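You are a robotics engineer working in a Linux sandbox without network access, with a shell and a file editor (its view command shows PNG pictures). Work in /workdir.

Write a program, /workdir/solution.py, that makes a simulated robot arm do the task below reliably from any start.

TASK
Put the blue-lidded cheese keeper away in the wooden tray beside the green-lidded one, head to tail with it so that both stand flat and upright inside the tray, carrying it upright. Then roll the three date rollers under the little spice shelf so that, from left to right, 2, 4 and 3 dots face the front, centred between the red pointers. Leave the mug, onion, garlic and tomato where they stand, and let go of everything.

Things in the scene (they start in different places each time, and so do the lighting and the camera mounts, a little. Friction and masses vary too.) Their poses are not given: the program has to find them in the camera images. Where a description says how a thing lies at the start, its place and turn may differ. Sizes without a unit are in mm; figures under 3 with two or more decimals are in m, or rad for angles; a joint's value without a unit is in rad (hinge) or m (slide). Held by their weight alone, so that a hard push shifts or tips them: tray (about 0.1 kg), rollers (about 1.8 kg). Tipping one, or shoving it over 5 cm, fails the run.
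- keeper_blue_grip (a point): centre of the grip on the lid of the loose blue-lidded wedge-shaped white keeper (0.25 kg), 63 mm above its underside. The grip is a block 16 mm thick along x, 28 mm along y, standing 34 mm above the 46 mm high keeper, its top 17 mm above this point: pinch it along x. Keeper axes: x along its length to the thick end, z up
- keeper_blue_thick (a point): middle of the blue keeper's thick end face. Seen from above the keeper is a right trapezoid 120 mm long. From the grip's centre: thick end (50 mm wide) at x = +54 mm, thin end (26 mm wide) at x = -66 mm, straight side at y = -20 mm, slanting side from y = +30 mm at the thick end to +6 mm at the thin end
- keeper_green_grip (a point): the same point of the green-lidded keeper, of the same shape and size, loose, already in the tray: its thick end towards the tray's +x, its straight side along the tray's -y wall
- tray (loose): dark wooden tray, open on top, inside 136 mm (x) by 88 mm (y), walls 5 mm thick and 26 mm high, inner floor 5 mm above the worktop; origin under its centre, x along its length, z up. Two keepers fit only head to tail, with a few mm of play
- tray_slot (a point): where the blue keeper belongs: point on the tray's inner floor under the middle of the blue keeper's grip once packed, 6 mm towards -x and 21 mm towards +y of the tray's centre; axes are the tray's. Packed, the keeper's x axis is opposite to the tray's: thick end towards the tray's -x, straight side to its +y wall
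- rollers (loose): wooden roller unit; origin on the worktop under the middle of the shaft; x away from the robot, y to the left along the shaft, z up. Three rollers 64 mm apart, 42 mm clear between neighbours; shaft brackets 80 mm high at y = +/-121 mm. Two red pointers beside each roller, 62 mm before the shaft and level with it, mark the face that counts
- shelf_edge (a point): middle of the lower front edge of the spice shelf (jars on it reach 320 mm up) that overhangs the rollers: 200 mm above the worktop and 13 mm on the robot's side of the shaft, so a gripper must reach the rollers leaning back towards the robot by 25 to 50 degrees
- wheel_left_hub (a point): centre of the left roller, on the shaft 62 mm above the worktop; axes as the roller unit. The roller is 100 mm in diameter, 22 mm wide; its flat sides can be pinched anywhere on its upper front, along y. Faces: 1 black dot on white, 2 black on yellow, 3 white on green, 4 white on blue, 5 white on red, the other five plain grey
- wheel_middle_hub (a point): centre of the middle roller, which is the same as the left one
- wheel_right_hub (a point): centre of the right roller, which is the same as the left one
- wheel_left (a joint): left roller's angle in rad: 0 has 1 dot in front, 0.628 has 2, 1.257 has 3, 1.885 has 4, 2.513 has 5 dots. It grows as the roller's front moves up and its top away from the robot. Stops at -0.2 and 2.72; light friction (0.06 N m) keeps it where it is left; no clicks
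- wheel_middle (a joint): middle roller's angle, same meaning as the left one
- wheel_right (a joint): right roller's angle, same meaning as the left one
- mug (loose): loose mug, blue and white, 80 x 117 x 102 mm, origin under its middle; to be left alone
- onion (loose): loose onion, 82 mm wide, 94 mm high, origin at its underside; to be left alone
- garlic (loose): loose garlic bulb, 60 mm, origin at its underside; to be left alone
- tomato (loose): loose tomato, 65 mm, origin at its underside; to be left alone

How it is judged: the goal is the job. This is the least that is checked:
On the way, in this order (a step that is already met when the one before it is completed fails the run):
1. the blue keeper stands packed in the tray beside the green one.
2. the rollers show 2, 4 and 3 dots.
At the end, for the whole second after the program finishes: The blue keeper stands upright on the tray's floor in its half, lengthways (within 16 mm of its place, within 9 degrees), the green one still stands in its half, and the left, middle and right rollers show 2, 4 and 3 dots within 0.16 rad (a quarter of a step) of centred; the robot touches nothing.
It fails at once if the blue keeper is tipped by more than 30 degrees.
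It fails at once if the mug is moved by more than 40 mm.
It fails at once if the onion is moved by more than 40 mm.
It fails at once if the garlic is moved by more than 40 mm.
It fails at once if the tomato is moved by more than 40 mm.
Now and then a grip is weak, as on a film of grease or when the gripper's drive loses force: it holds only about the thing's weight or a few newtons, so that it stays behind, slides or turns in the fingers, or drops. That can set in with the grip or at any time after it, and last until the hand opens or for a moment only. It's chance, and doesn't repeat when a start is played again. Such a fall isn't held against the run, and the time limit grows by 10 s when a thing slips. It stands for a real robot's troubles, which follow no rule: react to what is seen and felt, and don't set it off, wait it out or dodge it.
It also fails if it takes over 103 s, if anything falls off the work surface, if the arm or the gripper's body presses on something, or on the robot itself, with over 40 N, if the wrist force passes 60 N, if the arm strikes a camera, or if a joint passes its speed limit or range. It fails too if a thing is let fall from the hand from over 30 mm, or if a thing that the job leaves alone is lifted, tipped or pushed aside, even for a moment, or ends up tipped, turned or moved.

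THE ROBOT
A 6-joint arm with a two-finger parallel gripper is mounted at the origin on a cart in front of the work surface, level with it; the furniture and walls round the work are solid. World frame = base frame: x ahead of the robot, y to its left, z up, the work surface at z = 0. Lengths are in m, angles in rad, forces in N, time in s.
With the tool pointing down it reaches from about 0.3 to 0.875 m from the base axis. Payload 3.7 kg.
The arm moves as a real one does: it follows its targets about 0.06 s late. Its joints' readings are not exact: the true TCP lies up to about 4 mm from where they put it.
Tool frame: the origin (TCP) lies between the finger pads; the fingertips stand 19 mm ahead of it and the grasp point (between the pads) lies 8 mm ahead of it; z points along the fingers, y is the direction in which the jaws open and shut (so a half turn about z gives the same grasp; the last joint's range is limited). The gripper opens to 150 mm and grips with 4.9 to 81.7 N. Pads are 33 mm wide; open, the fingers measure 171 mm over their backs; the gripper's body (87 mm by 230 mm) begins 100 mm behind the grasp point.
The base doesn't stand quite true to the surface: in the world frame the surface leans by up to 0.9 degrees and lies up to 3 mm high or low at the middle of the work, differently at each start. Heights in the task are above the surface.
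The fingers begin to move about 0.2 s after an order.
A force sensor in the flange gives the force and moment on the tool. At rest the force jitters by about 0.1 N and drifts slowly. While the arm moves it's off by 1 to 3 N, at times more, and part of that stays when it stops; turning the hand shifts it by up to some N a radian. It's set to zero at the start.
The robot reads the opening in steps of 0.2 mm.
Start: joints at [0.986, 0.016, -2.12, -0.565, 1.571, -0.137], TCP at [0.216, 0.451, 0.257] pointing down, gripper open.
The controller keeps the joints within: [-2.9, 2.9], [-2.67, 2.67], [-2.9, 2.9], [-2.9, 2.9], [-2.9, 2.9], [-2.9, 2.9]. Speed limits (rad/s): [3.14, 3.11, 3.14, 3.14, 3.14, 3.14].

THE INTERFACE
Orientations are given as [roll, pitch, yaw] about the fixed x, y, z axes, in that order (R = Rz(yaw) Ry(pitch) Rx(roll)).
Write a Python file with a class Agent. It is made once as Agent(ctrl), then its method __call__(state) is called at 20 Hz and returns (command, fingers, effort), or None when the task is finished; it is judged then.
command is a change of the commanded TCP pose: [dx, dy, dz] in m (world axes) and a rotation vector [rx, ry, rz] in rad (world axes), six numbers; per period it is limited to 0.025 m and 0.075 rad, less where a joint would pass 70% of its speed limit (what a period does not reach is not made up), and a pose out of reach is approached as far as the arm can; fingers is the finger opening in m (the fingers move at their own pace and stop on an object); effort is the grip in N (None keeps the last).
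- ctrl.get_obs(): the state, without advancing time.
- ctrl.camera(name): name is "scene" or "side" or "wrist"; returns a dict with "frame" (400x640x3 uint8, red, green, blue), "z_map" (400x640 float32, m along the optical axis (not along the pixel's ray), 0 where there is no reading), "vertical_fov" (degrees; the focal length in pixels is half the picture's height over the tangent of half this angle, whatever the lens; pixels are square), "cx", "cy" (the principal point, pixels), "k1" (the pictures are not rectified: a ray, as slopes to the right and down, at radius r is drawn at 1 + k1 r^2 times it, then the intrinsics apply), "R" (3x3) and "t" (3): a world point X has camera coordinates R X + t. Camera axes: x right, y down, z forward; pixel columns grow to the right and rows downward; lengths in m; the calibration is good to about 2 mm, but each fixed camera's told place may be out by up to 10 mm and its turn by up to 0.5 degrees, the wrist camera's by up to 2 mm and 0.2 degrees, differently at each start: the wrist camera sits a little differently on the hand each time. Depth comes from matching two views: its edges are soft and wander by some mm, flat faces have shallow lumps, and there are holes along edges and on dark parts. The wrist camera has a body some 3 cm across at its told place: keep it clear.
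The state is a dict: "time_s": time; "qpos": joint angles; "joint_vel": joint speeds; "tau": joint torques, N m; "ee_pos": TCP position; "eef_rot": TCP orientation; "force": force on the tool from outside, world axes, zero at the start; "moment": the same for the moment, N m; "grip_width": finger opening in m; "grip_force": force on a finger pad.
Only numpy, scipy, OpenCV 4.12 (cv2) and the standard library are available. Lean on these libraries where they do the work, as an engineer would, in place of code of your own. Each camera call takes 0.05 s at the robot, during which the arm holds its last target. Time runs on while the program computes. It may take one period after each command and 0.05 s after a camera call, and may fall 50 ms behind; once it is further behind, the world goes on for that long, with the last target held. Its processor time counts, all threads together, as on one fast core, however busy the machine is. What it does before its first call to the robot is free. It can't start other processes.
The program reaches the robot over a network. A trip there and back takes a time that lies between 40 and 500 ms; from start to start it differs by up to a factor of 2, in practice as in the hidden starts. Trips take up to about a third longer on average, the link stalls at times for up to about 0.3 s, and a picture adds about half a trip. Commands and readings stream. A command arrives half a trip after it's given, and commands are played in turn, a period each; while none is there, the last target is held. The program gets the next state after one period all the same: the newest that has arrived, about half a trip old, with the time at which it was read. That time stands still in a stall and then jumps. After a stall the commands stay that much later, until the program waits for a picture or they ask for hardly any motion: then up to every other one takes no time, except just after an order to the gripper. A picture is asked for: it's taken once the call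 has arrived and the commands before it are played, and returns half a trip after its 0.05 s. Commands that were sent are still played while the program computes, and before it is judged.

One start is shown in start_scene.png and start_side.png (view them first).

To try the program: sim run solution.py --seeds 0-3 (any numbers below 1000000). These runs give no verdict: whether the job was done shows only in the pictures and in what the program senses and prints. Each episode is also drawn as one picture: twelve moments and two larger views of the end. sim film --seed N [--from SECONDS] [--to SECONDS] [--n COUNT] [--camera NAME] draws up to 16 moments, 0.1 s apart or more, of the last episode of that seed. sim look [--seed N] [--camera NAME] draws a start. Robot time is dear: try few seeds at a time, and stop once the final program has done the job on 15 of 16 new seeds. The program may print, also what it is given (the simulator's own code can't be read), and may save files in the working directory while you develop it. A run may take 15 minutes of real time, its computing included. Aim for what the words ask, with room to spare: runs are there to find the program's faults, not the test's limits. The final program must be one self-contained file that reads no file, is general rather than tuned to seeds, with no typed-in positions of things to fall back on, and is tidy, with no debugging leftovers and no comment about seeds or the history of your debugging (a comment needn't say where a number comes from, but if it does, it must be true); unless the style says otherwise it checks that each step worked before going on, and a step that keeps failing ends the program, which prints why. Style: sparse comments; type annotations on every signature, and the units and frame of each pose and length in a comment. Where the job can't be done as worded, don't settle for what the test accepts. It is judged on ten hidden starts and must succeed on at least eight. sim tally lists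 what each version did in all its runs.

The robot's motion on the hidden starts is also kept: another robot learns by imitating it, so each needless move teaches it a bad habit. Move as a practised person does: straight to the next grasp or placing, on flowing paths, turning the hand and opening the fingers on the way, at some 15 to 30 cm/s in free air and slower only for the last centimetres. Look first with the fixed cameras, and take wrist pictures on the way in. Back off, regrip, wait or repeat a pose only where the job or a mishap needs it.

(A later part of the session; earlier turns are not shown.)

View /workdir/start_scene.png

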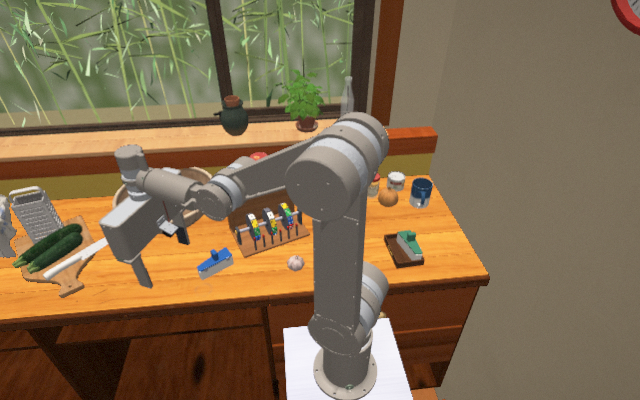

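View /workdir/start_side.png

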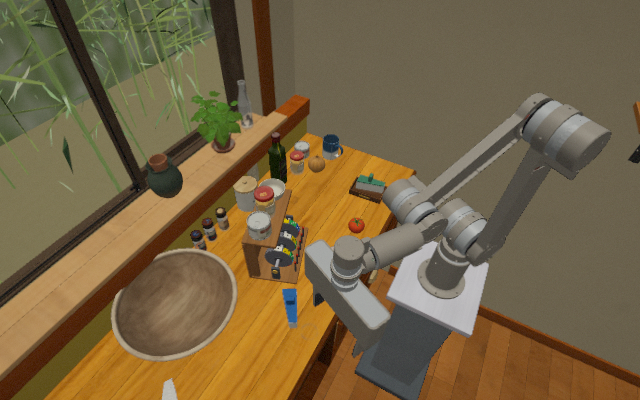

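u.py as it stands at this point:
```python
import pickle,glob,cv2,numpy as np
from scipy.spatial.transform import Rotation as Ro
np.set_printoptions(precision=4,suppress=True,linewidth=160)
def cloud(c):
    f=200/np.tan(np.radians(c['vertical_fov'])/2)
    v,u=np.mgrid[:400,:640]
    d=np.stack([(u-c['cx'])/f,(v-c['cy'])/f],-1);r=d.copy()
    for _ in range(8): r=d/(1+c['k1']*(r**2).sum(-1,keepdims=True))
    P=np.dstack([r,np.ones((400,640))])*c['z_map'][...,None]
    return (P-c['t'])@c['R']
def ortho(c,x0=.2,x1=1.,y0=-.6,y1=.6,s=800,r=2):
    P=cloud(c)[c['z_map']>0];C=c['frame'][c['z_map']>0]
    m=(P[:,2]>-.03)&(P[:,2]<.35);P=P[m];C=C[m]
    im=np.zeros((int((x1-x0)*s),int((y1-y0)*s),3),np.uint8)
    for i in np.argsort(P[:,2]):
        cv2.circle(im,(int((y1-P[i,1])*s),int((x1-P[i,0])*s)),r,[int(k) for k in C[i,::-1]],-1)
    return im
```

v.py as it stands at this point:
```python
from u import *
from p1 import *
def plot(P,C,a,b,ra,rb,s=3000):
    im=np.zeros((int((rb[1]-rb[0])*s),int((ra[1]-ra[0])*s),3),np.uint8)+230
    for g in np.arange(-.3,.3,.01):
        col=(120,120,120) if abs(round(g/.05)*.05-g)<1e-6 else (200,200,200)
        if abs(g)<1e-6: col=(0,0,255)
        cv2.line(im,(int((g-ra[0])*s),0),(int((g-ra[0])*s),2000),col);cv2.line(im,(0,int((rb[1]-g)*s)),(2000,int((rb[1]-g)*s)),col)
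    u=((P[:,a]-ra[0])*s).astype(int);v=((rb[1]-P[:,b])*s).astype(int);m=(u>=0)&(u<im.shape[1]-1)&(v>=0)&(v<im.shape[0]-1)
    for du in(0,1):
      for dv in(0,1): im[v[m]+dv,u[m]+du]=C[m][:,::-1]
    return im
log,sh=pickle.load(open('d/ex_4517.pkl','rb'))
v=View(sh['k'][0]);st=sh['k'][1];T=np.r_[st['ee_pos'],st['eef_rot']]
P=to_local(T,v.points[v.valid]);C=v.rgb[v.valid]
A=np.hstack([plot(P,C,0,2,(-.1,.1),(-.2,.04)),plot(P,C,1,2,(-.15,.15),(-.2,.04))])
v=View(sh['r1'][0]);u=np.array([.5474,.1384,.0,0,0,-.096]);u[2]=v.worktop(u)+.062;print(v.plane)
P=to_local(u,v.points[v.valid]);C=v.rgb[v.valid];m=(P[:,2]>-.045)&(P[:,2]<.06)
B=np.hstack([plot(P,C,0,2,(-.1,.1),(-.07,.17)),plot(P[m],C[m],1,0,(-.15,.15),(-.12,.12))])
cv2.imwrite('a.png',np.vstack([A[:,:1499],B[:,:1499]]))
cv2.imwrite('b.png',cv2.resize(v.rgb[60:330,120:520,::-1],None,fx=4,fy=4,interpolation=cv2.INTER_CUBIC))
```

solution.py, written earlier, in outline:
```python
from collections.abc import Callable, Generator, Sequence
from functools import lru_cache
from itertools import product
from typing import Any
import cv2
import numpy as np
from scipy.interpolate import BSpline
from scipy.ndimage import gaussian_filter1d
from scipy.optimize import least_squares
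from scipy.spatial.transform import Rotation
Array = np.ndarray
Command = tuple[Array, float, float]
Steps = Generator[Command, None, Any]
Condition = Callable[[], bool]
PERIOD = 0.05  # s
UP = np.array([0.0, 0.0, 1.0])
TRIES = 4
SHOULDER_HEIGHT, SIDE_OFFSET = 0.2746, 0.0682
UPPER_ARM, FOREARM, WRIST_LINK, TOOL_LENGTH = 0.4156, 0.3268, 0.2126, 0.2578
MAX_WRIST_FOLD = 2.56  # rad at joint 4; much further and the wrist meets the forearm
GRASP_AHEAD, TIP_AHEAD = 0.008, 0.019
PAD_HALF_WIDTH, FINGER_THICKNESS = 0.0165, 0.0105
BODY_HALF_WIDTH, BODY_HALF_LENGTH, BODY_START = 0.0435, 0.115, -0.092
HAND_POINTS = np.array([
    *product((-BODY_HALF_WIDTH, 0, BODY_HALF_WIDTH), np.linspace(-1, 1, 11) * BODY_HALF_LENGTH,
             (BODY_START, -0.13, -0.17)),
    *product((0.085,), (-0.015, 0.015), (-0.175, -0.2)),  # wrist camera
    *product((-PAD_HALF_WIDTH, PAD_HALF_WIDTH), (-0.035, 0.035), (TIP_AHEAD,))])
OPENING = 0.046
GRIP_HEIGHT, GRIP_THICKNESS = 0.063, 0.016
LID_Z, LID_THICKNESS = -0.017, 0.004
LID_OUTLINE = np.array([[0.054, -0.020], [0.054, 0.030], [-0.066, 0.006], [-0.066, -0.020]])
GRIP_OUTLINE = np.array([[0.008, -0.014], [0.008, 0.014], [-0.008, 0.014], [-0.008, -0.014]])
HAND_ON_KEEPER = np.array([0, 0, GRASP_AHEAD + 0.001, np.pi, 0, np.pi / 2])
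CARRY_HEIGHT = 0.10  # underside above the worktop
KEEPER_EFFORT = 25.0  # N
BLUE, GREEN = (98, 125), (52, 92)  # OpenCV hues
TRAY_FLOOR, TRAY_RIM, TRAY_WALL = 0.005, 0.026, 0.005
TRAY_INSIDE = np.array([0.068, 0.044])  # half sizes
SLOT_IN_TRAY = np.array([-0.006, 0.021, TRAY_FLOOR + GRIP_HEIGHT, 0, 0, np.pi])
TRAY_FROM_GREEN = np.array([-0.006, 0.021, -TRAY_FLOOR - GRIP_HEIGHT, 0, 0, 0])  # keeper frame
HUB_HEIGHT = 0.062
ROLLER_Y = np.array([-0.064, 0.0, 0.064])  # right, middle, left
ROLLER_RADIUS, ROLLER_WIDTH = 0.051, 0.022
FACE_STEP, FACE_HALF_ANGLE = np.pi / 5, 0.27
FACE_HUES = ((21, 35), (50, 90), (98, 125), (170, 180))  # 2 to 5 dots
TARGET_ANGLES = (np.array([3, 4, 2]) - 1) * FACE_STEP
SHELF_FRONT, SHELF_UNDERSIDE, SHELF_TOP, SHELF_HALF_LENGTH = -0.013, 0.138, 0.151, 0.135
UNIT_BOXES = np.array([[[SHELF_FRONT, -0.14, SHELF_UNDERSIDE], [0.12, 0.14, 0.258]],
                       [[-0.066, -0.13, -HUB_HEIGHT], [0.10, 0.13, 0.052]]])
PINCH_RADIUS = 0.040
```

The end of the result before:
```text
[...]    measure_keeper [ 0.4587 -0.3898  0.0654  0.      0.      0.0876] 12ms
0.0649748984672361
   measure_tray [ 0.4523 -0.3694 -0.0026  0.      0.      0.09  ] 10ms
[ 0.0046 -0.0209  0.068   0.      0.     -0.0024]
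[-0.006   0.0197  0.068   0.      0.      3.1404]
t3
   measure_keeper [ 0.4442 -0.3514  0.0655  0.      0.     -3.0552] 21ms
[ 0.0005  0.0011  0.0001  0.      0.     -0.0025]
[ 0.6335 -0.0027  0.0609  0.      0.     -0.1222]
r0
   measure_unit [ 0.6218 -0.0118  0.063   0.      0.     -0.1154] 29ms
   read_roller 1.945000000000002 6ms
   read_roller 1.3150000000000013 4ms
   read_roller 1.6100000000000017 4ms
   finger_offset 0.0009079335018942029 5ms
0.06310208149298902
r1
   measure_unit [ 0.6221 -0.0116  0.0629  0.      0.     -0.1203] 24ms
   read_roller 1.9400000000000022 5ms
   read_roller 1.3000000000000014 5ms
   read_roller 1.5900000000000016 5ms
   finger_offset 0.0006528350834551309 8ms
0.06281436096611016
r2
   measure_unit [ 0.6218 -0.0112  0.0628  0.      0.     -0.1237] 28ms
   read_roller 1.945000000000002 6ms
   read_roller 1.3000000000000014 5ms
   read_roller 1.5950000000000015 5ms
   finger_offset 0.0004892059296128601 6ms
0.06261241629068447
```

```bash
cd /workdir; cat > wrap.py <<'E'

import pickle as _p
_A=Agent
class _C:
    def __init__(s,c): s.c=c; s.shots=[]
    def get_obs(s): return s.c.get_obs()
    def camera(s,n):
        r=s.c.camera(n); s.shots.append((n,r,s.c.get_obs())); return r
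class Agent(_A):
    def __init__(s,c):
        s.cc=_C(c); s.log=[]; s.txt=[]; super().__init__(s.cc)
    def say(s,t): s.txt.append(t); super().say(t)
    def __call__(s,st):
        try: c=super().__call__(st)
        except Exception:
            import traceback; print(traceback.format_exc()); c=None
        s.log.append((dict(st),s.arm.pose.copy(),s.arm.opening,s.unit.copy()))
        if c is None:
            key=round(s.cc.shots[0][1]['t'][0]*1e5)
            q=np.array([l[0]['qpos'] for l in s.log])
            print('key',key,'unit',s.unit.round(3),'green',s.green.round(3),'lean',round(np.degrees(s.lean),1),'qmin',q.min(0).round(2),'pics',len(s.cc.shots))
            _p.dump((s.log,s.cc.shots,s.txt),open('/workdir/d/r_%d.pkl'%key,'wb'))
        return c
E
cat solution.py wrap.py > dev.py; sim run dev.py --seeds 0-3
```

```text
seed 0: ran (25.31 s, 0.16 s of it while the program computed)
  peaks (forces smoothed over 0.04 s; joint_speed as a share of its limit): {'wrist_N': 14.59, 'joint_speed': 0.52}
  printed:
      8.0 s: keeper off its slot by [-1.3  2.   0.4] mm, [ 0.   0.  -0.3] degrees
     10.6 s: rollers, left to right, at [1.24 1.33 2.03] rad
     12.4 s: roller 0: moved -0.77, turned -0.43, off by +0.34 rad
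     13.1 s: roller 0: moved -0.15, turned -0.15, off by +0.20 rad
     14.7 s: roller 0: moved -0.20, turned -0.18, off by +0.02 rad
     17.2 s: roller 1: moved +0.56, turned +0.38, off by -0.18 rad
     17.9 s: roller 1: moved +0.18, turned +0.04, off by -0.14 rad
     19.5 s: roller 1: moved +0.14, turned +0.13, off by -0.01 rad
     21.9 s: roller 2: moved -0.61, turned -0.36, off by +0.26 rad
     22.7 s: roller 2: moved -0.26, turned -0.26, off by -0.00 rad
     23.9 s: rollers, left to right, at [0.62 1.89 1.28] rad
     23.9 s: done
    key 45166 unit [ 0.539  0.15   0.067  0.     0.    -0.098] green [ 0.548 -0.306  0.07   0.     0.     0.107] lean 28.0 qmin [-0.58 -0.28 -2.84 -2.55  1.34 -0.14] pics 15
seed 1: ran (28.81 s, 0.13 s of it while the program computed)
  peaks (forces smoothed over 0.04 s; joint_speed as a share of its limit): {'wrist_N': 11.85, 'joint_speed': 0.55}
  printed:
      8.8 s: keeper off its slot by [-0.9  1.6  0.8] mm, [ 0.   0.  -0.1] degrees
     11.4 s: rollers, left to right, at [1.38 0.98 1.98] rad
     13.5 s: roller 0: moved -0.72, turned -0.39, off by +0.33 rad
     14.2 s: roller 0: moved -0.21, turned -0.25, off by +0.09 rad
     15.9 s: roller 0: moved -0.09, turned -0.06, off by +0.03 rad
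     18.7 s: roller 1: moved +0.91, turned +0.61, off by -0.30 rad
     19.3 s: roller 1: moved +0.12, turned +0.01, off by -0.29 rad
     21.1 s: roller 1: moved +0.29, turned +0.28, off by -0.02 rad
     23.8 s: roller 2: moved -0.75, turned -0.41, off by +0.34 rad
     24.5 s: roller 2: moved -0.20, turned -0.23, off by +0.11 rad
     26.2 s: roller 2: moved -0.11, turned -0.08, off by +0.04 rad
     27.4 s: rollers, left to right, at [0.66 1.86 1.29] rad
     27.4 s: done
    key 44902 unit [ 0.586  0.059  0.062  0.     0.    -0.1  ] green [ 0.57  -0.296  0.07   0.     0.    -0.05 ] lean 33.0 qmin [-0.54 -0.23 -2.79 -2.6   1.42 -0.14] pics 16
seed 2: ran (29.92 s, 0.18 s of it while the program computed)
  peaks (forces smoothed over 0.04 s; joint_speed as a share of its limit): {'wrist_N': 12.41, 'joint_speed': 0.45}
  printed:
      8.6 s: keeper off its slot by [0.3 2.1 0.2] mm, [ 0.   0.  -0.4] degrees
     11.1 s: rollers, left to right, at [1.6  1.31 1.95] rad
     13.0 s: roller 0: moved -0.69, turned -0.39, off by +0.30 rad
     13.8 s: roller 0: moved -0.23, turned -0.21, off by +0.10 rad
     15.5 s: roller 0: moved -0.10, turned -0.05, off by +0.04 rad
     18.1 s: roller 1: moved +0.58, turned +0.34, off by -0.24 rad
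     18.8 s: roller 1: moved +0.24, turned +0.07, off by -0.17 rad
     20.5 s: roller 1: moved +0.17, turned +0.11, off by -0.06 rad
     21.1 s: roller 1: moved +0.06, turned +0.02, off by -0.04 rad
     23.9 s: roller 2: moved -0.97, turned -0.56, off by +0.41 rad
     24.7 s: roller 2: moved -0.09, turned -0.11, off by +0.30 rad
     26.7 s: roller 2: moved -0.30, turned -0.24, off by +0.06 rad
     27.3 s: roller 2: moved -0.06, turned -0.05, off by +0.02 rad
     28.5 s: rollers, left to right, at [0.64 1.84 1.29] rad
     28.5 s: done
    key 49386 unit [ 0.614  0.005  0.063  0.     0.    -0.119] green [ 0.459 -0.39   0.065  0.     0.     0.087] lean 35.0 qmin [-0.79  0.02 -2.59 -2.56  1.45 -0.14] pics 18
seed 3: ran (4.88 s, 0.11 s of it while the program computed)
  peaks (forces smoothed over 0.04 s; joint_speed as a share of its limit): {'wrist_N': 2.8, 'joint_speed': 0.17}
  printed:
      3.4 s: giving up: the hand has no clear way past the spice shelf
    key 45705 unit [ 0.558  0.037  0.066  0.     0.    -0.07 ] green [ 0.549 -0.31   0.066  0.     0.    -0.186] lean 0.0 qmin [ 0.48  0.02 -2.14 -1.    1.57 -0.15] pics 3
seed 0 drawn, picture: /workdir/pics/film_14_0.png
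seed 1 drawn, picture: /workdir/pics/film_14_1.png
seed 2 drawn, picture: /workdir/pics/film_14_2.png
seed 3 drawn, picture: /workdir/pics/film_14_3.png
4 run
```

```bash
cd /workdir; cat > v.py <<'E'
from u import *
from solution import *
import sys
log,shots,txt=pickle.load(open('d/r_%s.pkl'%sys.argv[1],'rb'))
t0,t1=float(sys.argv[2]),float(sys.argv[3]);f0=None
for st,p,op,u in log[::int(sys.argv[4])]:
    if t0<st['time_s']<t1:
        if f0 is None:f0=st['force'];u0=u
        h=np.r_[st['ee_pos'],st['eef_rot']];g=to_local(u0,slid(h,z=.008)[:3]);gc=to_local(u0,slid(p,z=.008)[:3])
        print('%.2f'%st['time_s'],(gc*1e3).round(1),(g*1e3).round(1),'F',((st['force']-f0)@turn_of(u0).as_matrix()).round(1),op,'%.4f %.1f'%(st['grip_width'],st['grip_force']),st['qpos'][1:4].round(2),(relative(u0,u)[[0,1,2,5]]*1e3).round(1))
ims=[s[1]['frame'][...,::-1] for s in shots[4:]][:12]
ims+=[ims[0]*0]*(-len(ims)%3)
cv2.imwrite('a.png',np.vstack([np.hstack(ims[i:i+3]) for i in range(0,len(ims),3)]))
E
python3 v.py 45166 10.6 18.2 2
```

View /workdir/a.png

```text
10.71 [-47.  -66.   75.4] [-62.3 -67.8  80.4] F [0. 0. 0.] 0.046 0.0460 0.0 [ 0.68 -2.74 -2.34] [0. 0. 0. 0.]
10.82 [-32.6 -64.8  66.2] [-57.4 -67.4  80. ] F [-0.6 -0.7  0.2] 0.046 0.0460 0.0 [ 0.69 -2.73 -2.34] [0. 0. 0. 0.]
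10.89 [-22.7 -64.3  56.3] [-49.3 -66.6  78.2] F [ 0.4 -0.2  1. ] 0.046 0.0460 0.0 [ 0.72 -2.7  -2.36] [0. 0. 0. 0.]
11.00 [-16.9 -64.1  48.9] [-33.4 -64.8  69.2] F [1.1 0.2 0. ] 0.046 0.0460 0.0 [ 0.77 -2.66 -2.38] [0. 0. 0. 0.]
11.10 [-12.2 -64.   41.9] [-22.9 -63.6  57. ] F [ 1.2 -0.6 -0.7] 0.0 0.0460 0.0 [ 0.82 -2.62 -2.4 ] [0. 0. 0. 0.]
11.21 [-10.2 -64.   38.7] [-16.8 -63.4  48. ] F [ 0.   1.2 -0.3] 0.0 0.0460 0.0 [ 0.86 -2.6  -2.41] [0. 0. 0. 0.]
11.29 [-10.2 -64.   38.7] [-13.  -63.5  42.8] F [-0.  -0.   0.1] 0.0 0.0460 0.0 [ 0.88 -2.59 -2.42] [0. 0. 0. 0.]
11.42 [-10.2 -64.   38.7] [-10.2 -63.9  38.1] F [ 0.8 -0.  -0.4] 0.0 0.0458 0.0 [ 0.89 -2.58 -2.43] [0. 0. 0. 0.]
11.51 [-10.2 -64.   38.7] [-10.  -63.8  38.3] F [ 0.6  0.5 -0.1] 0.0 0.0352 0.0 [ 0.89 -2.58 -2.43] [0. 0. 0. 0.]
11.62 [-14.4 -64.   37.2] [-10.1 -64.1  38.7] F [ 1.1 -3.6 -2.7] 0.0 0.0221 8.0 [ 0.89 -2.58 -2.43] [0. 0. 0. 0.]
11.71 [-20.6 -64.   34.2] [-10.1 -64.1  38.6] F [ 3.7 -0.   4.1] 0.0 0.0221 8.0 [ 0.89 -2.58 -2.43] [0. 0. 0. 0.]
11.81 [-26.3 -64.   30.1] [-12.7 -64.   37.4] F [ 8.4  0.1 -3.6] 0.0 0.0221 8.0 [ 0.85 -2.58 -2.36] [0. 0. 0. 0.]
11.91 [-31.1 -64.   25.1] [-18.6 -63.9  37.9] F [ 3.6  0.  -8. ] 0.0 0.0224 8.1 [ 0.84 -2.59 -2.35] [0. 0. 0. 0.]
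12.02 [-34. -64.  21.] [-23.7 -64.3  35.5] F [ 0.5 -0.7 12.8] 0.0 0.0224 8.0 [ 0.87 -2.61 -2.4 ] [0. 0. 0. 0.]
12.11 [-34.3 -64.   20.5] [-28.6 -64.2  29.9] F [-0.   0.5 12. ] 0.0 0.0224 8.0 [ 0.9  -2.62 -2.44] [0. 0. 0. 0.]
12.21 [-35.8 -63.8  20.5] [-32.7 -64.1  23.9] F [-0.8  0.9  9.9] 0.0 0.0224 8.0 [ 0.92 -2.63 -2.47] [ -8.6   0.8   0.3 -11.9]
12.50 [-41.4 -63.2  20.2] [-33.8 -64.1  21.7] F [-1.4  1.4  6.1] 0.0 0.0224 8.0 [ 0.93 -2.63 -2.47] [ -8.6   0.8   0.3 -11.9]
12.60 [-44.8 -62.8  19. ] [-35.  -64.1  21.8] F [ 5.8  1.3 -2.9] 0.0 0.0224 8.0 [ 0.93 -2.63 -2.48] [ -8.6   0.8   0.3 -11.9]
12.70 [-46.3 -62.8  15.7] [-40.7 -63.7  21.7] F [ 5.2 -0.7  2. ] 0.0 0.0224 8.0 [ 0.94 -2.65 -2.5 ] [ -8.6   0.8   0.3 -11.9]
12.80 [-46.5 -62.8  15.3] [-44.2 -63.1  20.9] F [ 5.3 -1.   7.1] 0.0 0.0224 8.0 [ 0.96 -2.65 -2.53] [ -8.6   0.8   0.3 -11.9]
12.89 [-46.5 -62.8  15.3] [-45.7 -63.1  17.9] F [-0.3 -1.2  9. ] 0.046 0.0224 8.0 [ 0.97 -2.66 -2.54] [-17.5   1.2   0.2 -24. ]
13.18 [-46.5 -62.8  15.3] [-46.5 -63.   15.9] F [ 0.6 -0.5  7.7] 0.046 0.0224 8.0 [ 0.98 -2.66 -2.55] [-17.5   1.2   0.2 -24. ]
13.31 [-46.5 -62.8  15.3] [-46.5 -63.1  15.9] F [ 0.7 -0.5  7.8] 0.046 0.0224 8.0 [ 0.98 -2.66 -2.55] [-17.5   1.2   0.2 -24. ]
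13.39 [-47.3 -62.7  16.5] [-46.5 -63.   15.8] F [ 2.4 -0.1  2.9] 0.046 0.0226 0.6 [ 0.98 -2.66 -2.54] [-17.5   1.2   0.2 -24. ]
13.50 [-50.4 -62.2  22. ] [-46.9 -62.8  15.3] F [0.9 0.4 0.1] 0.046 0.0360 0.0 [ 0.98 -2.66 -2.54] [-17.5   1.2   0.2 -24. ]
13.59 [-48.5 -62.1  27.2] [-47.7 -62.6  15.4] F [ 1.7  0.1 -1. ] 0.046 0.0445 0.0 [ 0.98 -2.66 -2.54] [-17.5   1.2   0.2 -24. ]
13.71 [-42.7 -62.2  32.4] [-51.1 -62.2  20.8] F [ 0.4  0.1 -0.9] 0.0 0.0458 0.0 [ 0.95 -2.67 -2.53] [-17.5   1.2   0.2 -24. ]
13.78 [-39.8 -62.3  34.4] [-50.8 -61.7  25.3] F [ 0.2 -0.1 -0.1] 0.0 0.0460 0.0 [ 0.93 -2.67 -2.51] [-17.5   1.2   0.2 -24. ]
13.89 [-39.8 -62.3  34.4] [-44.9 -61.4  31.8] F [ 0.7  0.3 -0.8] 0.0 0.0460 0.0 [ 0.89 -2.66 -2.46] [-17.5   1.2   0.2 -24. ]
13.99 [-39.8 -62.3  34.4] [-39.9 -61.3  36.7] F [0.7 0.4 1.2] 0.0 0.0460 0.0 [ 0.87 -2.65 -2.43] [-17.5   1.2   0.2 -24. ]
14.10 [-39.8 -62.3  34.4] [-39.7 -61.5  36.1] F [0.4 0.6 0.4] 0.0 0.0352 0.0 [ 0.87 -2.65 -2.43] [-17.5   1.2   0.2 -24. ]
14.20 [-41.  -62.2  33.6] [-39.8 -62.4  35.1] F [ 1.5 -0.   6.5] 0.0 0.0221 8.0 [ 0.87 -2.65 -2.43] [-17.5   1.2   0.2 -24. ]
14.30 [-45.  -62.1  30.6] [-39.8 -62.4  35.1] F [-2.7 -1.2  8.4] 0.0 0.0221 8.0 [ 0.87 -2.65 -2.43] [-17.5   1.2   0.2 -24. ]
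14.38 [-46.1 -62.1  29.7] [-39.9 -62.4  35.2] F [ 5.3 -0.6  1.2] 0.0 0.0221 8.0 [ 0.87 -2.65 -2.43] [-17.5   1.2   0.2 -24. ]
14.50 [-46.1 -62.1  29.7] [-43.2 -62.3  32.8] F [2.5 1.5 8.6] 0.0 0.0221 8.0 [ 0.9  -2.66 -2.47] [-17.5   1.2   0.2 -24. ]
14.79 [-46.1 -62.1  29.7] [-46.4 -62.2  29. ] F [0.5 0.5 7. ] 0.046 0.0221 8.0 [ 0.91 -2.66 -2.48] [-17.8   2.3   0.2 -24.8]
14.88 [-46.1 -62.1  29.7] [-46.4 -62.2  29. ] F [0.4 0.6 6.9] 0.046 0.0221 8.0 [ 0.91 -2.66 -2.48] [-17.8   2.3   0.2 -24.8]
14.99 [-46.1 -62.1  29.7] [-46.4 -62.2  29. ] F [0.9 0.8 7. ] 0.046 0.0221 8.0 [ 0.91 -2.66 -2.48] [-17.8   2.3   0.2 -24.8]
15.09 [-48.2 -62.   33.6] [-46.5 -62.3  28.7] F [ 1.1 -0.   0.4] 0.046 0.0282 0.0 [ 0.91 -2.66 -2.48] [-17.8   2.3   0.2 -24.8]
15.20 [-53.9 -60.6  44. ] [-46.8 -62.3  28.7] F [ 1.3 -0.4 -0.3] 0.046 0.0430 0.0 [ 0.91 -2.66 -2.48] [-17.8   2.3   0.2 -24.8]
15.29 [-61.7 -54.3  57.9] [-48.8 -62.1  31.6] F [ 1.7  0.5 -1.7] 0.046 0.0456 0.0 [ 0.89 -2.67 -2.47] [-17.8   2.3   0.2 -24.8]
15.39 [-67.4 -40.2  66.6] [-54.4 -60.9  41.5] F [ 2.1 -1.1 -0.9] 0.046 0.0460 0.0 [ 0.85 -2.69 -2.45] [-17.8   2.3   0.2 -24.8]
15.48 [-68.9 -22.5  66.8] [-61.7 -56.   54.5] F [ 0.3 -1.1  0.6] 0.046 0.0460 0.0 [ 0.79 -2.71 -2.41] [-17.8   2.3   0.2 -24.8]
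15.59 [-66.   -7.1  59.1] [-68.  -41.6  67. ] F [ 1.1 -1.5  1. ] 0.046 0.0460 0.0 [ 0.73 -2.72 -2.35] [-17.8   2.3   0.2 -24.8]
15.69 [-60.1   0.2  46.9] [-69.5 -23.2  69. ] F [ 1.1 -0.4  0.2] 0.046 0.0460 0.0 [ 0.71 -2.7  -2.3 ] [-17.8   2.3   0.2 -24.8]
15.78 [-55.5   2.3  38.1] [-66.7  -7.7  64. ] F [1.  1.6 0.9] 0.046 0.0460 0.0 [ 0.72 -2.67 -2.29] [-17.8   2.3   0.2 -24.8]
15.89 [-51.5   3.   30.4] [-60.9   1.6  49.4] F [ 1.6  1.1 -0.7] 0.046 0.0460 0.0 [ 0.77 -2.64 -2.3 ] [-17.8   2.3   0.2 -24.8]
15.99 [-49.1   3.   25.9] [-56.8   3.3  37.9] F [0.2 0.3 0.1] 0.0 0.0460 0.0 [ 0.81 -2.62 -2.31] [-17.8   2.3   0.2 -24.8]
16.09 [-48.8   3.   25.4] [-52.9   3.7  30.3] F [1.1 0.8 0.1] 0.0 0.0460 0.0 [ 0.84 -2.6  -2.33] [-17.8   2.3   0.2 -24.8]
16.18 [-48.8   3.   25.4] [-50.2   3.4  25.6] F [ 1.2 -0.1 -0.4] 0.0 0.0460 0.0 [ 0.86 -2.59 -2.34] [-17.8   2.3   0.2 -24.8]
16.27 [-48.8   3.   25.4] [-49.4   3.1  24.8] F [0.8 0.1 0.7] 0.0 0.0441 0.0 [ 0.86 -2.59 -2.34] [-17.8   2.3   0.2 -24.8]
16.38 [-48.8   3.   25.4] [-49.2   3.2  25.3] F [0.3 0.1 0.3] 0.0 0.0282 0.0 [ 0.86 -2.59 -2.34] [-17.8   2.3   0.2 -24.8]
16.47 [-47.9   3.   26.5] [-49.1   3.   25.4] F [ 1.5 -1.6 -1.3] 0.0 0.0221 8.0 [ 0.86 -2.59 -2.34] [-17.8   2.3   0.2 -24.8]
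16.60 [-43.6   2.9  30.7] [-49.    2.9  25.4] F [ 1.  -0.6 -1. ] 0.0 0.0221 8.0 [ 0.86 -2.59 -2.34] [-17.8   2.3   0.2 -24.8]
16.69 [-37.9   2.8  34.7] [-49.    3.   25.5] F [-1.9 -1.  -3.4] 0.0 0.0221 8.0 [ 0.86 -2.59 -2.34] [-17.8   2.3   0.2 -24.8]
16.79 [-32.4   2.6  37.4] [-47.2   3.1  26.8] F [-2.1 -0.2 -8.5] 0.0 0.0224 8.0 [ 0.85 -2.58 -2.31] [-17.8   2.3   0.2 -24.8]
16.89 [-30.7   2.6  38.1] [-41.2   3.1  32.2] F [-0.6 -0.6 -7.3] 0.0 0.0221 8.0 [ 0.82 -2.57 -2.28] [-17.8   2.3   0.2 -24.8]
16.98 [-30.7   2.6  38.1] [-35.7   3.1  36.3] F [-1.  -0.8 -8.9] 0.0 0.0221 8.0 [ 0.8  -2.56 -2.25] [-17.8   2.3   0.2 -24.8]
17.27 [-26.9   3.4  38.1] [-30.1   2.9  39.5] F [-4.5  2.   5.2] 0.0 0.0221 8.0 [ 0.82 -2.55 -2.27] [-11.7   3.8  -0.  -16.3]
17.37 [-22.3   3.9  38.5] [-29.9   2.9  39.5] F [-5.2  0.2  3.6] 0.0 0.0221 8.0 [ 0.82 -2.55 -2.27] [-11.7   3.8  -0.  -16.3]
17.47 [-18.3   3.9  39.4] [-26.7   3.5  39.5] F [-4.1 -1.7  1.6] 0.0 0.0221 8.0 [ 0.82 -2.54 -2.28] [-11.7   3.8  -0.  -16.3]
17.54 [-17.8   3.9  39.5] [-22.7   4.2  40.2] F [ -0.2   1.2 -10. ] 0.0 0.0221 8.0 [ 0.84 -2.53 -2.3 ] [-11.7   3.8  -0.  -16.3]
17.66 [-17.8   3.9  39.5] [-17.8   3.6  40.9] F [-6.8  1.4 13.7] 0.046 0.0219 8.0 [ 0.9  -2.53 -2.4 ] [-0.9  4.5 -0.  -7.1]
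17.95 [-17.8   3.9  39.5] [-17.1   3.6  39.8] F [-0.7  0.1 -0.3] 0.046 0.0221 8.0 [ 0.91 -2.52 -2.42] [-0.9  4.5 -0.  -7.1]
18.05 [-17.8   3.9  39.5] [-17.1   3.6  39.8] F [ 1.9 -0.3 -1.4] 0.046 0.0221 8.0 [ 0.91 -2.52 -2.42] [-0.9  4.5 -0.  -7.1]
18.16 [-17.8   3.9  39.1] [-17.2   3.7  39.8] F [-0.3  0.9  0.8] 0.046 0.0228 0.0 [ 0.91 -2.52 -2.42] [-0.9  4.5 -0.  -7.1]
```

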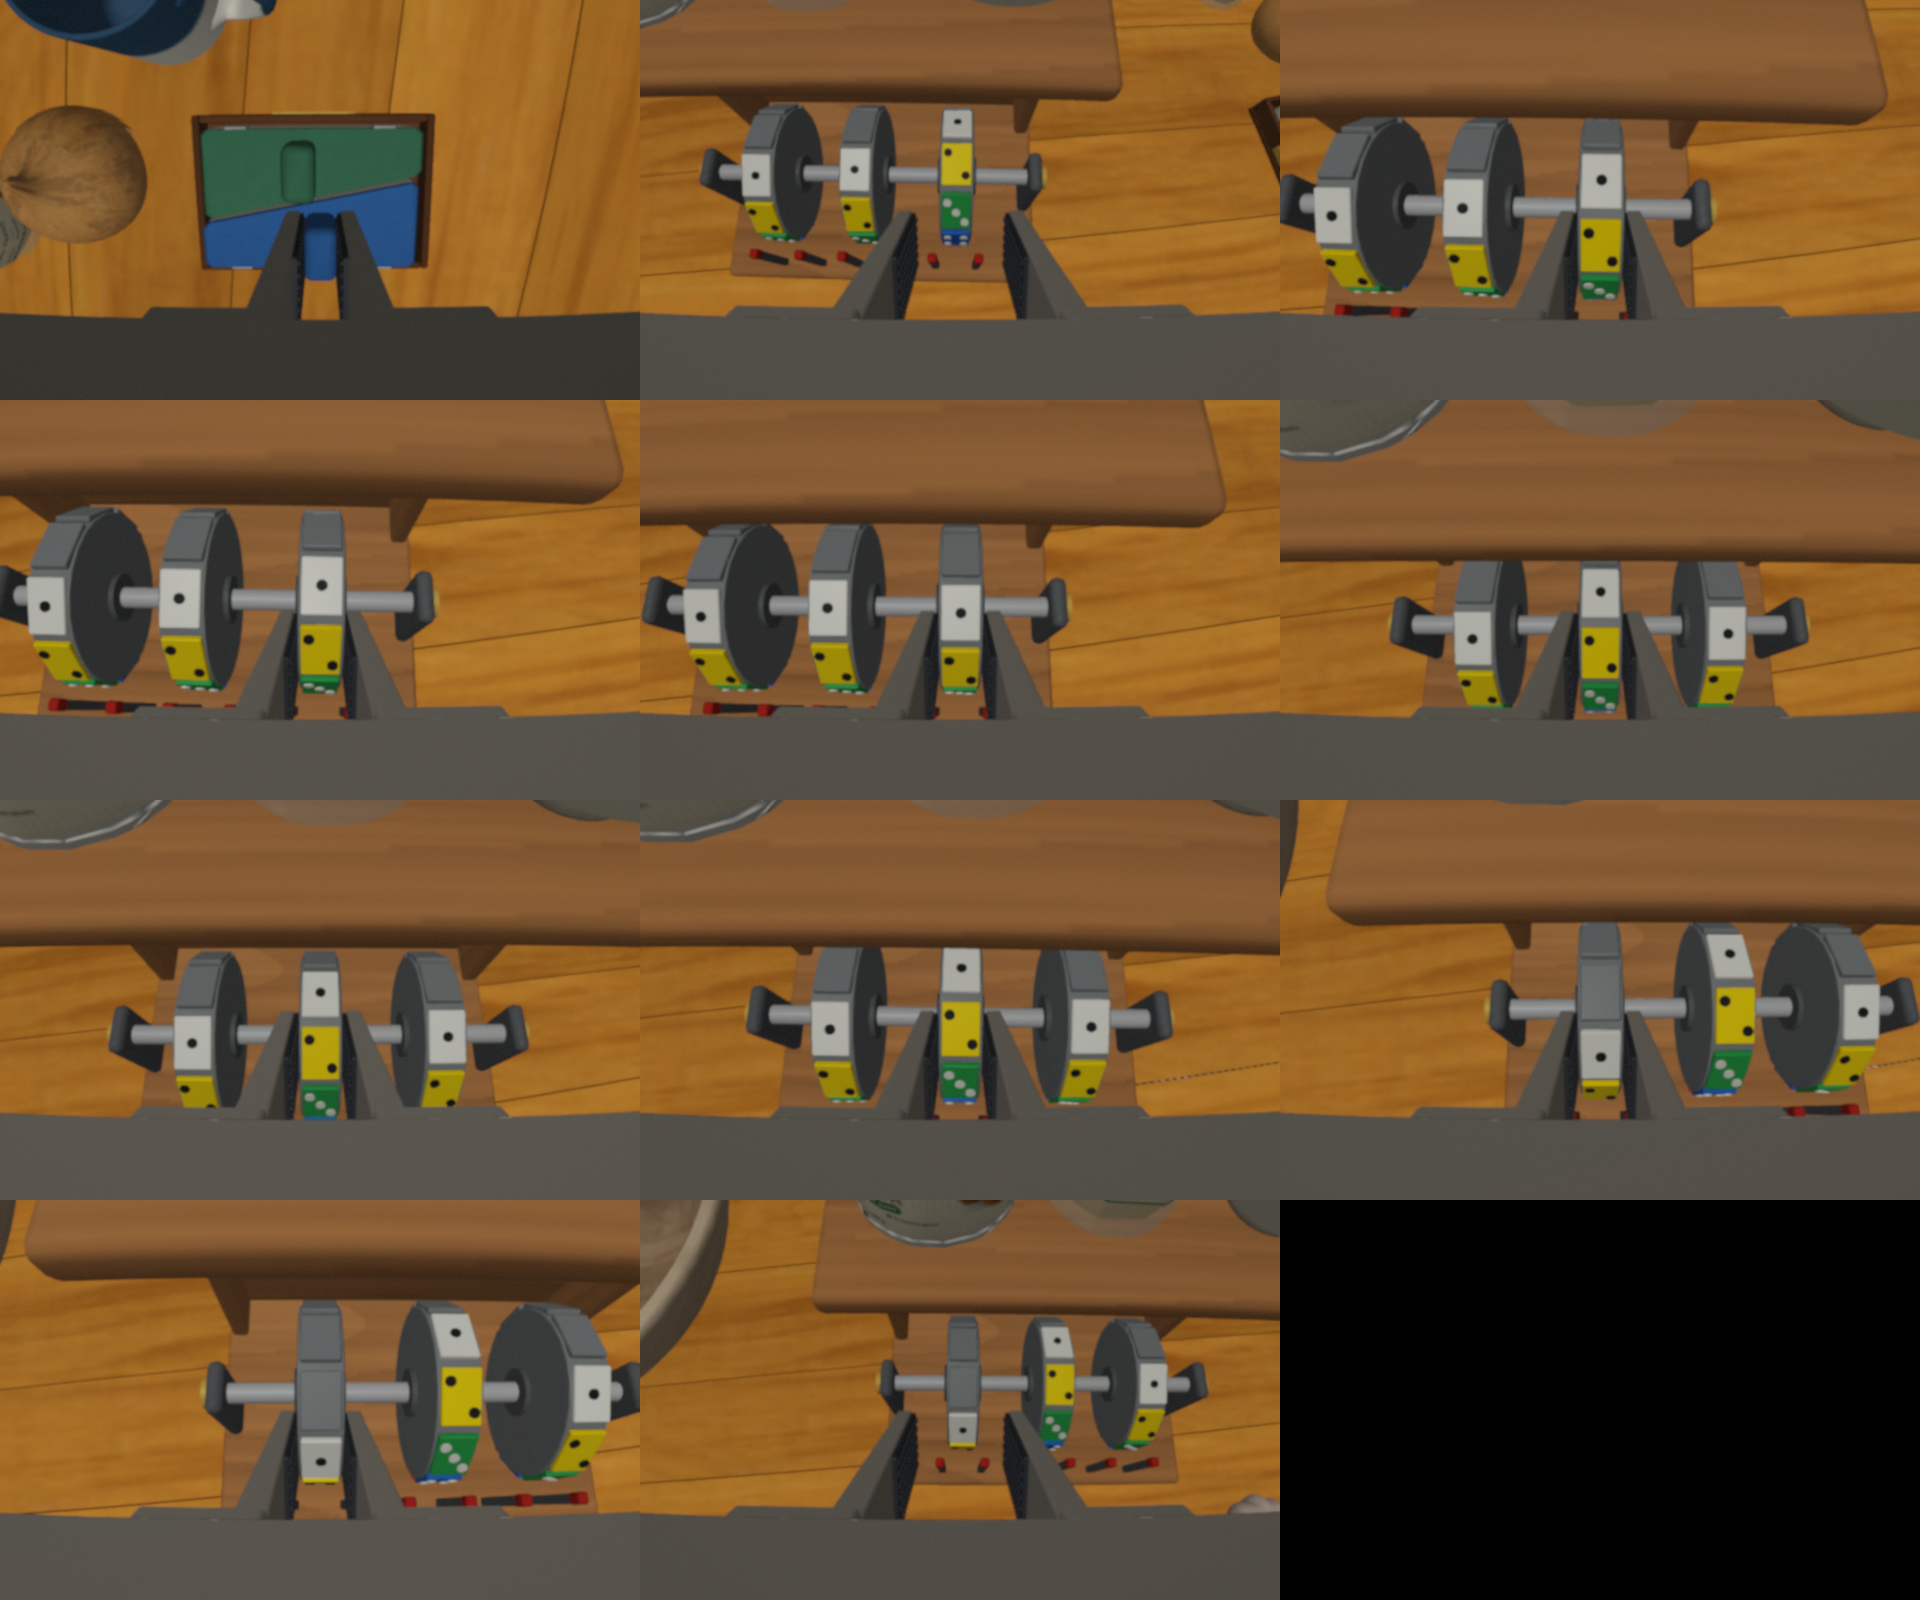

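```bash
cd /workdir; cat > ex2.py <<'E'

def rack(unit,index,psi,lean,depth):
    rp=.046;b=.05-depth
    ac=np.clip(psi*rp,-.0165,.0165);d=psi-ac/rp
    h=compose(unit,[0,ROLLER_Y[index],0,np.pi,-lean,0])
    return slid(h,x=-(ac+b*np.sin(d)),z=-(b*np.cos(d)+TIP_AHEAD))
class Agent(Agent):
    def run(s):
        a=s.arm;s.survey();s.lean=np.radians(30);a.opening=OPENING;a.effort=4.9
        yield from a.move(*round_unit(s.unit,[a.pose],s.roller_lookout(1)))
        ang=s.read_rollers([1])[0]
        for depth,lo,hi in((.012,-.2,.55),(.008,-.2,.55),(.005,-.2,.55),(.003,-.2,.55)):
          for p0,p1 in((lo,hi),(hi,lo)):
            yield from a.move(rack(s.unit,1,p0,s.lean,depth),speed=.1,then_shut=True)
            ok=yield from a.await_grip(.022)
            F=[];f0=a.state['force'];u=s.unit
            def rec(): F.append((a.state['force']-f0)@turn_of(u).as_matrix());return False
            yield from a.move(*[rack(u,1,p,s.lean,depth) for p in np.linspace(p0,p1,9)[1:]],speed=.05,until=rec)
            yield from a.hold(.2,rec)
            new=s.read_rollers([1])[0];F=np.array(F)
            print(depth,ok,'gain %.2f'%((new-ang)/(p0-p1)),'ang %.2f'%new,'shift',(relative(u,s.unit)[[0,1,2,5]]*1e3).round(1),'Fx',F[4::2,0].round(1),'Fz',F[4::2,2].round(1));ang=new
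            yield from a.release();yield from a.hold(.2)
E
cat solution.py ex2.py > run_ex.py; sim run run_ex.py --seeds 1,2
cat > v2.py <<'E'
from u import *
from solution import *
log,shots,txt=pickle.load(open('d/r_45705.pkl','rb'));u=log[-1][3];p=log[-1][1];print(p)
a=Agent.__new__(Agent);a.green=np.array([.549,-.31,.066,0,0,-.186]);g=a.tray_lookout();l=shifted(p,UP*.1)
pts=np.vstack([HAND_POINTS,to_local(HAND_ON_KEEPER,KEEPER_BODY)])
for bow in np.arange(0,.3,.04):
    v=[shifted(l+sh*(unwound(g)-l),[-bow,0,0]) for sh in(.3,.7)];c=spline([p,l,*v,g],40)
    print(bow,v[0][:2],v[1][:2],np.array([unit_clearance(u,h[None],pts) for h in c[8:36:2]]).round(3))
E
python3 v2.py
```

```text
seed 1: stopped at 6.11 s: the program stopped with an error, or used up its computing time (6.11 s, 0.09 s of it while the program computed)
  peaks (forces smoothed over 0.04 s; joint_speed as a share of its limit): {'wrist_N': 5.59, 'joint_speed': 0.37}
  printed:
    Traceback (most recent call last):
      File "/workdir/run_ex.py", line 634, in __call__
        return next(self.steps, None)
      File "/workdir/run_ex.py", line 885, in run
        new=s.read_rollers([1])[0];F=np.array(F)
            ~~~~~~~~~~~~~~^^^^^
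      File "/workdir/run_ex.py", line 806, in read_rollers
        raise Failure("the wrist camera cannot read the rollers")
    program.Failure: the wrist camera cannot read the rollers
seed 2: stopped at 20.16 s: the program stopped with an error, or used up its computing time (20.16 s, 0.1 s of it while the program computed)
  peaks (forces smoothed over 0.04 s; joint_speed as a share of its limit): {'wrist_N': 12.06, 'joint_speed': 0.31}
  printed:
    Traceback (most recent call last):
      File "/workdir/run_ex.py", line 634, in __call__
        return next(self.steps, None)
      File "/workdir/run_ex.py", line 885, in run
        new=s.read_rollers([1])[0];F=np.array(F)
            ~~~~~~~~~~~~~~^^^^^
      File "/workdir/run_ex.py", line 806, in read_rollers
        raise Failure("the wrist camera cannot read the rollers")
    program.Failure: the wrist camera cannot read the rollers
    0.012 True gain 0.75 ang 0.74 shift [-5.1  0.3 -0.   5.1] Fx [ 3.2  2.4  3.5  3.5 -3.   4.2  3.8  3.8] Fz [-2.4 -2.   2.9  2.9  7.3  1.4  1.4  2.2]
    0.012 True gain 0.75 ang 1.30 shift [6.1 0.3 0.1 3.5] Fx [-6.5 -5.4 -4.4 -5.1 -6.  -4.5 -4.3 -2.3] Fz [ 3.8  1.5 -0.3 -0.5 -0.8 -0.9 -1.7 -2.8]
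    0.008 True gain 0.84 ang 0.67 shift [-3.1  0.7 -0.1 -2.9] Fx [2.4 5.3 2.5 2.4 3.4 3.4 1.6 5.4] Fz [ 0.4 -1.1  4.5  4.3  2.1  2.1  1.3 -1.5]
    0.008 True gain 0.78 ang 1.25 shift [3.4 0.4 0.1 3.4] Fx [-0.1 -6.  -5.  -5.7 -5.8 -6.1 -5.4 -3.3] Fz [ 0.9  2.  -0.2  1.8  2.2  2.3  0.4 -3.4]
    0.005 True gain 0.90 ang 0.58 shift [-1.8  0.5 -0.1 -4.6] Fx [-0.2  3.3  0.9  0.3  3.1  4.3  5.2  5. ] Fz [ 1.9  0.6  4.4  4.3  2.  -2.  -1.5 -1.1]
    0.005 True gain 0.83 ang 1.20 shift [2.4 0.3 0.1 2.3] Fx [-0.2 -6.9 -5.9 -5.4 -6.1 -4.7 -4.5 -2.5] Fz [ 0.8  3.1  1.8  2.3  3.1  1.5  0.7 -3.6]
seed 1 drawn, picture: /workdir/pics/film_16_1.png
seed 2 drawn, picture: /workdir/pics/film_16_2.png
2 run
[0.5317 0.3572 0.0747 3.1416 0.     0.5506]
0.0 [0.5382 0.1834] [ 0.5468 -0.0484] [0.028 0.022 0.    0.    0.    0.    0.    0.    0.    0.    0.    0.    0.    0.   ]
0.04 [0.4982 0.1834] [ 0.5068 -0.0484] [0.033 0.021 0.008 0.    0.    0.    0.    0.    0.    0.    0.    0.    0.    0.   ]
0.08 [0.4582 0.1834] [ 0.4668 -0.0484] [0.038 0.021 0.007 0.003 0.006 0.001 0.011 0.02  0.003 0.    0.    0.    0.    0.   ]
0.12 [0.4182 0.1834] [ 0.4268 -0.0484] [0.042 0.027 0.006 0.026 0.018 0.033 0.043 0.046 0.043 0.028 0.011 0.    0.    0.   ]
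0.16 [0.3782 0.1834] [ 0.3868 -0.0484] [0.042 0.036 0.018 0.042 0.046 0.066 0.076 0.081 0.082 0.068 0.05  0.026 0.    0.   ]
0.2 [0.3382 0.1834] [ 0.3468 -0.0484] [0.044 0.035 0.035 0.056 0.074 0.098 0.11  0.118 0.121 0.108 0.089 0.062 0.028 0.   ]
0.24 [0.2982 0.1834] [ 0.3068 -0.0484] [0.047 0.037 0.052 0.075 0.102 0.13  0.145 0.156 0.161 0.148 0.128 0.098 0.06  0.013]
0.28 [0.2582 0.1834] [ 0.2668 -0.0484] [0.05  0.043 0.069 0.096 0.13  0.162 0.18  0.193 0.2   0.188 0.167 0.135 0.091 0.038]
```

```bash
cd /workdir; cat > ex2.py <<'E'

import pickle
def table(depth,k):
    out={}
    for sg in(1,-1):
        ac,b=0.,.05-depth
        for i in range(101):
            out[sg*i*.01]=(ac,b)
            h=np.sqrt(max(.05**2-b*b,0));lo,hi=max(ac-.0165,-h),min(ac+.0165,h);m=(lo+hi)/2
            m=m*(1-k)+k*ac
            top=np.sqrt(.05**2-np.clip(0,lo,hi)**2)
            ac+=sg*.01*(b+(top-b)/3);b-=sg*.01*m
    ks=sorted(out);return np.array(ks),np.array([out[x] for x in ks])
def rack(unit,index,psi,lean,tb):
    ac,b=[np.interp(psi,tb[0],c) for c in tb[1].T]
    h=compose(unit,[0,ROLLER_Y[index],0,np.pi,-lean,0])
    return slid(h,x=-ac,z=-(b+TIP_AHEAD))
class Agent(Agent):
    def run(s):
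        a=s.arm;s.survey();s.lean=np.radians(30);a.opening=OPENING;a.effort=4.9
        yield from a.move(*round_unit(s.unit,[a.pose],s.roller_lookout(0)))
        ang=s.read_rollers([0])[0];S=[]
        for depth,k in((.006,0),(.006,1),(.004,0),(.004,1),(.004,-.5)):
          tb=table(depth,k);lo,hi=-.2,.55
          for p0,p1 in((lo,hi),(hi,lo)):
            yield from a.move(rack(s.unit,0,p0,s.lean,tb),speed=.1)
            yield from a.hold(.3);f0=a.state['force'];a.opening=0
            ok=yield from a.await_grip(.022)
            F=[];u=s.unit
            def rec():
                f=(a.state['force']-f0)@turn_of(u).as_matrix();g=to_local(u,slid(a.measured(),z=.016)[:3])[[0,2]];g/=np.linalg.norm(g)
                F.append([f[[0,2]]@g,f[0]*g[1]-f[2]*g[0]]);return False
            yield from a.move(*[rack(u,0,p,s.lean,tb) for p in np.linspace(p0,p1,9)[1:]],speed=.04,until=rec)
            yield from a.hold(.2,rec)
            new=s.read_rollers([0])[0];F=np.array(F)
            print(depth,k,ok,'gain %.2f'%((new-ang)/(p0-p1)),'ang %.2f'%new,'shift',(relative(u,s.unit)[[0,1,2,5]]*1e3).round(1),'Fr',F[4::3,0].round(1),'Ft',F[4::3,1].round(1));ang=new
            yield from a.release();yield from a.hold(.1)
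        yield from a.move(backed_off(s.unit,a.pose))
        for i in range(3):
            yield from a.move(rack(s.unit,0,-.1,s.lean,tb),speed=.1,then_shut=True);yield from a.await_grip(.022)
            for ps in(.1,.3,.5):
                yield from a.move(rack(s.unit,0,ps,s.lean,tb),speed=.05)
                S.append((a.ctrl.camera('wrist'),a.ctrl.get_obs(),s.unit))
            yield from a.release()
        pickle.dump(S,open('/workdir/d/low_%d.pkl'%round(s.unit[0]*1000),'wb'))
E
cat solution.py ex2.py > run_ex.py; sim run run_ex.py --seeds 1,2
```

```text
seed 1: ran (41.96 s, 0.08 s of it while the program computed)
  peaks (forces smoothed over 0.04 s; joint_speed as a share of its limit): {'wrist_N': 8.06, 'joint_speed': 0.37}
  printed:
    0.006 0 True gain 0.86 ang 1.33 shift [-2.5  0.2  0.1 -5.7] Fr [-1.7  0.2  4.7  4.4  4.6  4.2  4.8] Ft [2.1 3.6 4.  3.4 3.8 4.1 3.5]
    0.006 0 True gain 0.91 ang 2.02 shift [-0.1  0.1  0.1 -1. ] Fr [ 0.1 -1.8 -3.2 -3.9 -2.2  0.1  0.4] Ft [-0.2 -3.3 -3.1 -2.8 -3.6 -3.4 -2.4]
    0.006 1 True gain 0.87 ang 1.37 shift [-2.4 -0.1 -0.  -7.1] Fr [-3.5 -1.9  2.9  4.5  5.3  5.9  5.7] Ft [1.8 2.8 3.6 3.7 3.5 3.9 3.7]
    0.006 1 True gain 0.91 ang 2.05 shift [0.1 0.  0.1 0.3] Fr [-0.9 -3.6 -4.7 -4.7 -3.7 -1.3 -0.8] Ft [-0.4 -4.  -3.5 -4.  -3.8 -3.2 -3. ]
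    0.004 0 True gain 0.89 ang 1.38 shift [-1.9  0.2 -0.  -6.6] Fr [ 0.2 -0.6  3.4  5.9  5.9  5.7  6. ] Ft [-0.4  1.9  2.8  3.1  3.9  3.9  4.6]
    0.004 0 True gain 0.97 ang 2.11 shift [ 0.   0.1  0.  -0.5] Fr [ 0.1 -1.3 -4.  -4.9 -3.9 -1.4  0.2] Ft [ 0.  -3.4 -3.4 -3.4 -2.9 -3.2 -2.3]
    0.004 1 True gain 0.92 ang 1.42 shift [-1.4  0.  -0.1 -5.1] Fr [-0.5 -1.   2.1  4.   6.2  6.9  6.4] Ft [1.1 3.4 2.1 3.9 3.7 3.6 3.6]
    0.004 1 True gain 0.98 ang 2.15 shift [-0.6 -0.   0.1 -3.4] Fr [-0.8 -5.1 -5.  -5.8 -4.9 -0.1  0.4] Ft [-0.4 -3.6 -4.  -3.7 -3.5 -2.4 -2.6]
    0.004 -0.5 True gain 0.85 ang 1.52 shift [-2.8 -0.2 -0.  -9.5] Fr [-2.4 -2.8  1.7  5.9  5.6  5.4  4.2] Ft [-1.   1.5  2.   3.4  3.1  3.4  3.5]
    0.004 -0.5 True gain 0.93 ang 2.21 shift [1.3 0.5 0.1 3.1] Fr [ 2.7  2.3 -3.5 -4.6 -3.7  0.8  3.9] Ft [ 0.2 -2.2 -3.5 -3.4 -3.5 -3.6 -2.6]
seed 2: ran (42.65 s, 0.09 s of it while the program computed)
  peaks (forces smoothed over 0.04 s; joint_speed as a share of its limit): {'wrist_N': 8.57, 'joint_speed': 0.31}
  printed:
    0.006 0 True gain 0.88 ang 1.29 shift [-2.4 -0.1 -0.2 -6.9] Fr [-0.6 -5.7 -2.1  3.   4.2  3.8  4.2] Ft [0.5 1.3 3.  3.  3.1 3.4 3.1]
    0.006 0 True gain 0.95 ang 2.00 shift [-0.2  0.1  0.2  0.3] Fr [ 0.4  0.9 -4.8 -5.6 -4.7 -2.1  0.6] Ft [-0.  -2.  -4.  -3.4 -3.7 -3.2 -2.6]
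    0.006 1 True gain 0.86 ang 1.35 shift [-3.1 -0.4 -0.2 -9.3] Fr [-0.  -2.5  0.8  2.6  4.5  5.1  4.6] Ft [-0.1  2.8  3.9  3.7  3.9  4.3  3.4]
    0.006 1 True gain 0.94 ang 2.06 shift [-0.4 -0.2  0.1  1.4] Fr [ 1.2 -3.  -5.8 -5.8 -4.6 -1.8 -1.3] Ft [-1.1 -3.8 -3.8 -3.9 -3.1 -3.8 -2.4]
    0.004 0 True gain 0.89 ang 1.39 shift [-2.1 -0.4 -0.2 -7.9] Fr [-0.  -3.6  1.6  5.5  7.3 -1.6  5.8] Ft [-0.2  3.3  3.1  3.3  3.9  2.9  3.7]
    0.004 0 True gain 0.96 ang 2.11 shift [ 0.4 -0.1  0.3  2.2] Fr [-0.3  3.7 -3.1 -5.3 -5.9 -5.5 -0.1] Ft [-0.  -1.2 -4.6 -4.7 -4.  -4.3 -3.8]
    0.004 1 True gain 0.89 ang 1.44 shift [-1.8 -0.3 -0.2 -5.9] Fr [-0.7 -2.3  2.1  6.3  6.9  7.2  6.9] Ft [0.2 4.2 3.6 3.9 3.8 4.  3.9]
    0.004 1 True gain 0.99 ang 2.19 shift [-1.5 -0.2  0.1 -5.5] Fr [-0.7 -4.8 -5.7 -6.  -1.3 -2.2  0.2] Ft [ 0.4 -3.5 -4.6 -4.9 -4.8 -4.2 -3.8]
    0.004 -0.5 True gain 0.87 ang 1.53 shift [ -2.4   0.   -0.2 -11.2] Fr [-2.8 -2.5 -0.3  5.4  6.8  5.7  6.2] Ft [-1.2  2.4  3.2  2.8  3.9  4.   4.2]
    0.004 -0.5 True gain 0.98 ang 2.27 shift [-0.3 -0.   0.1  0.3] Fr [ 1.   2.6 -5.4 -4.8 -5.8  3.2 -1.7] Ft [-1.3 -3.2 -3.9 -4.4 -3.3 -3.5 -3.6]
seed 1 drawn, picture: /workdir/pics/film_18_1.png
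seed 2 drawn, picture: /workdir/pics/film_18_2.png
2 run
```

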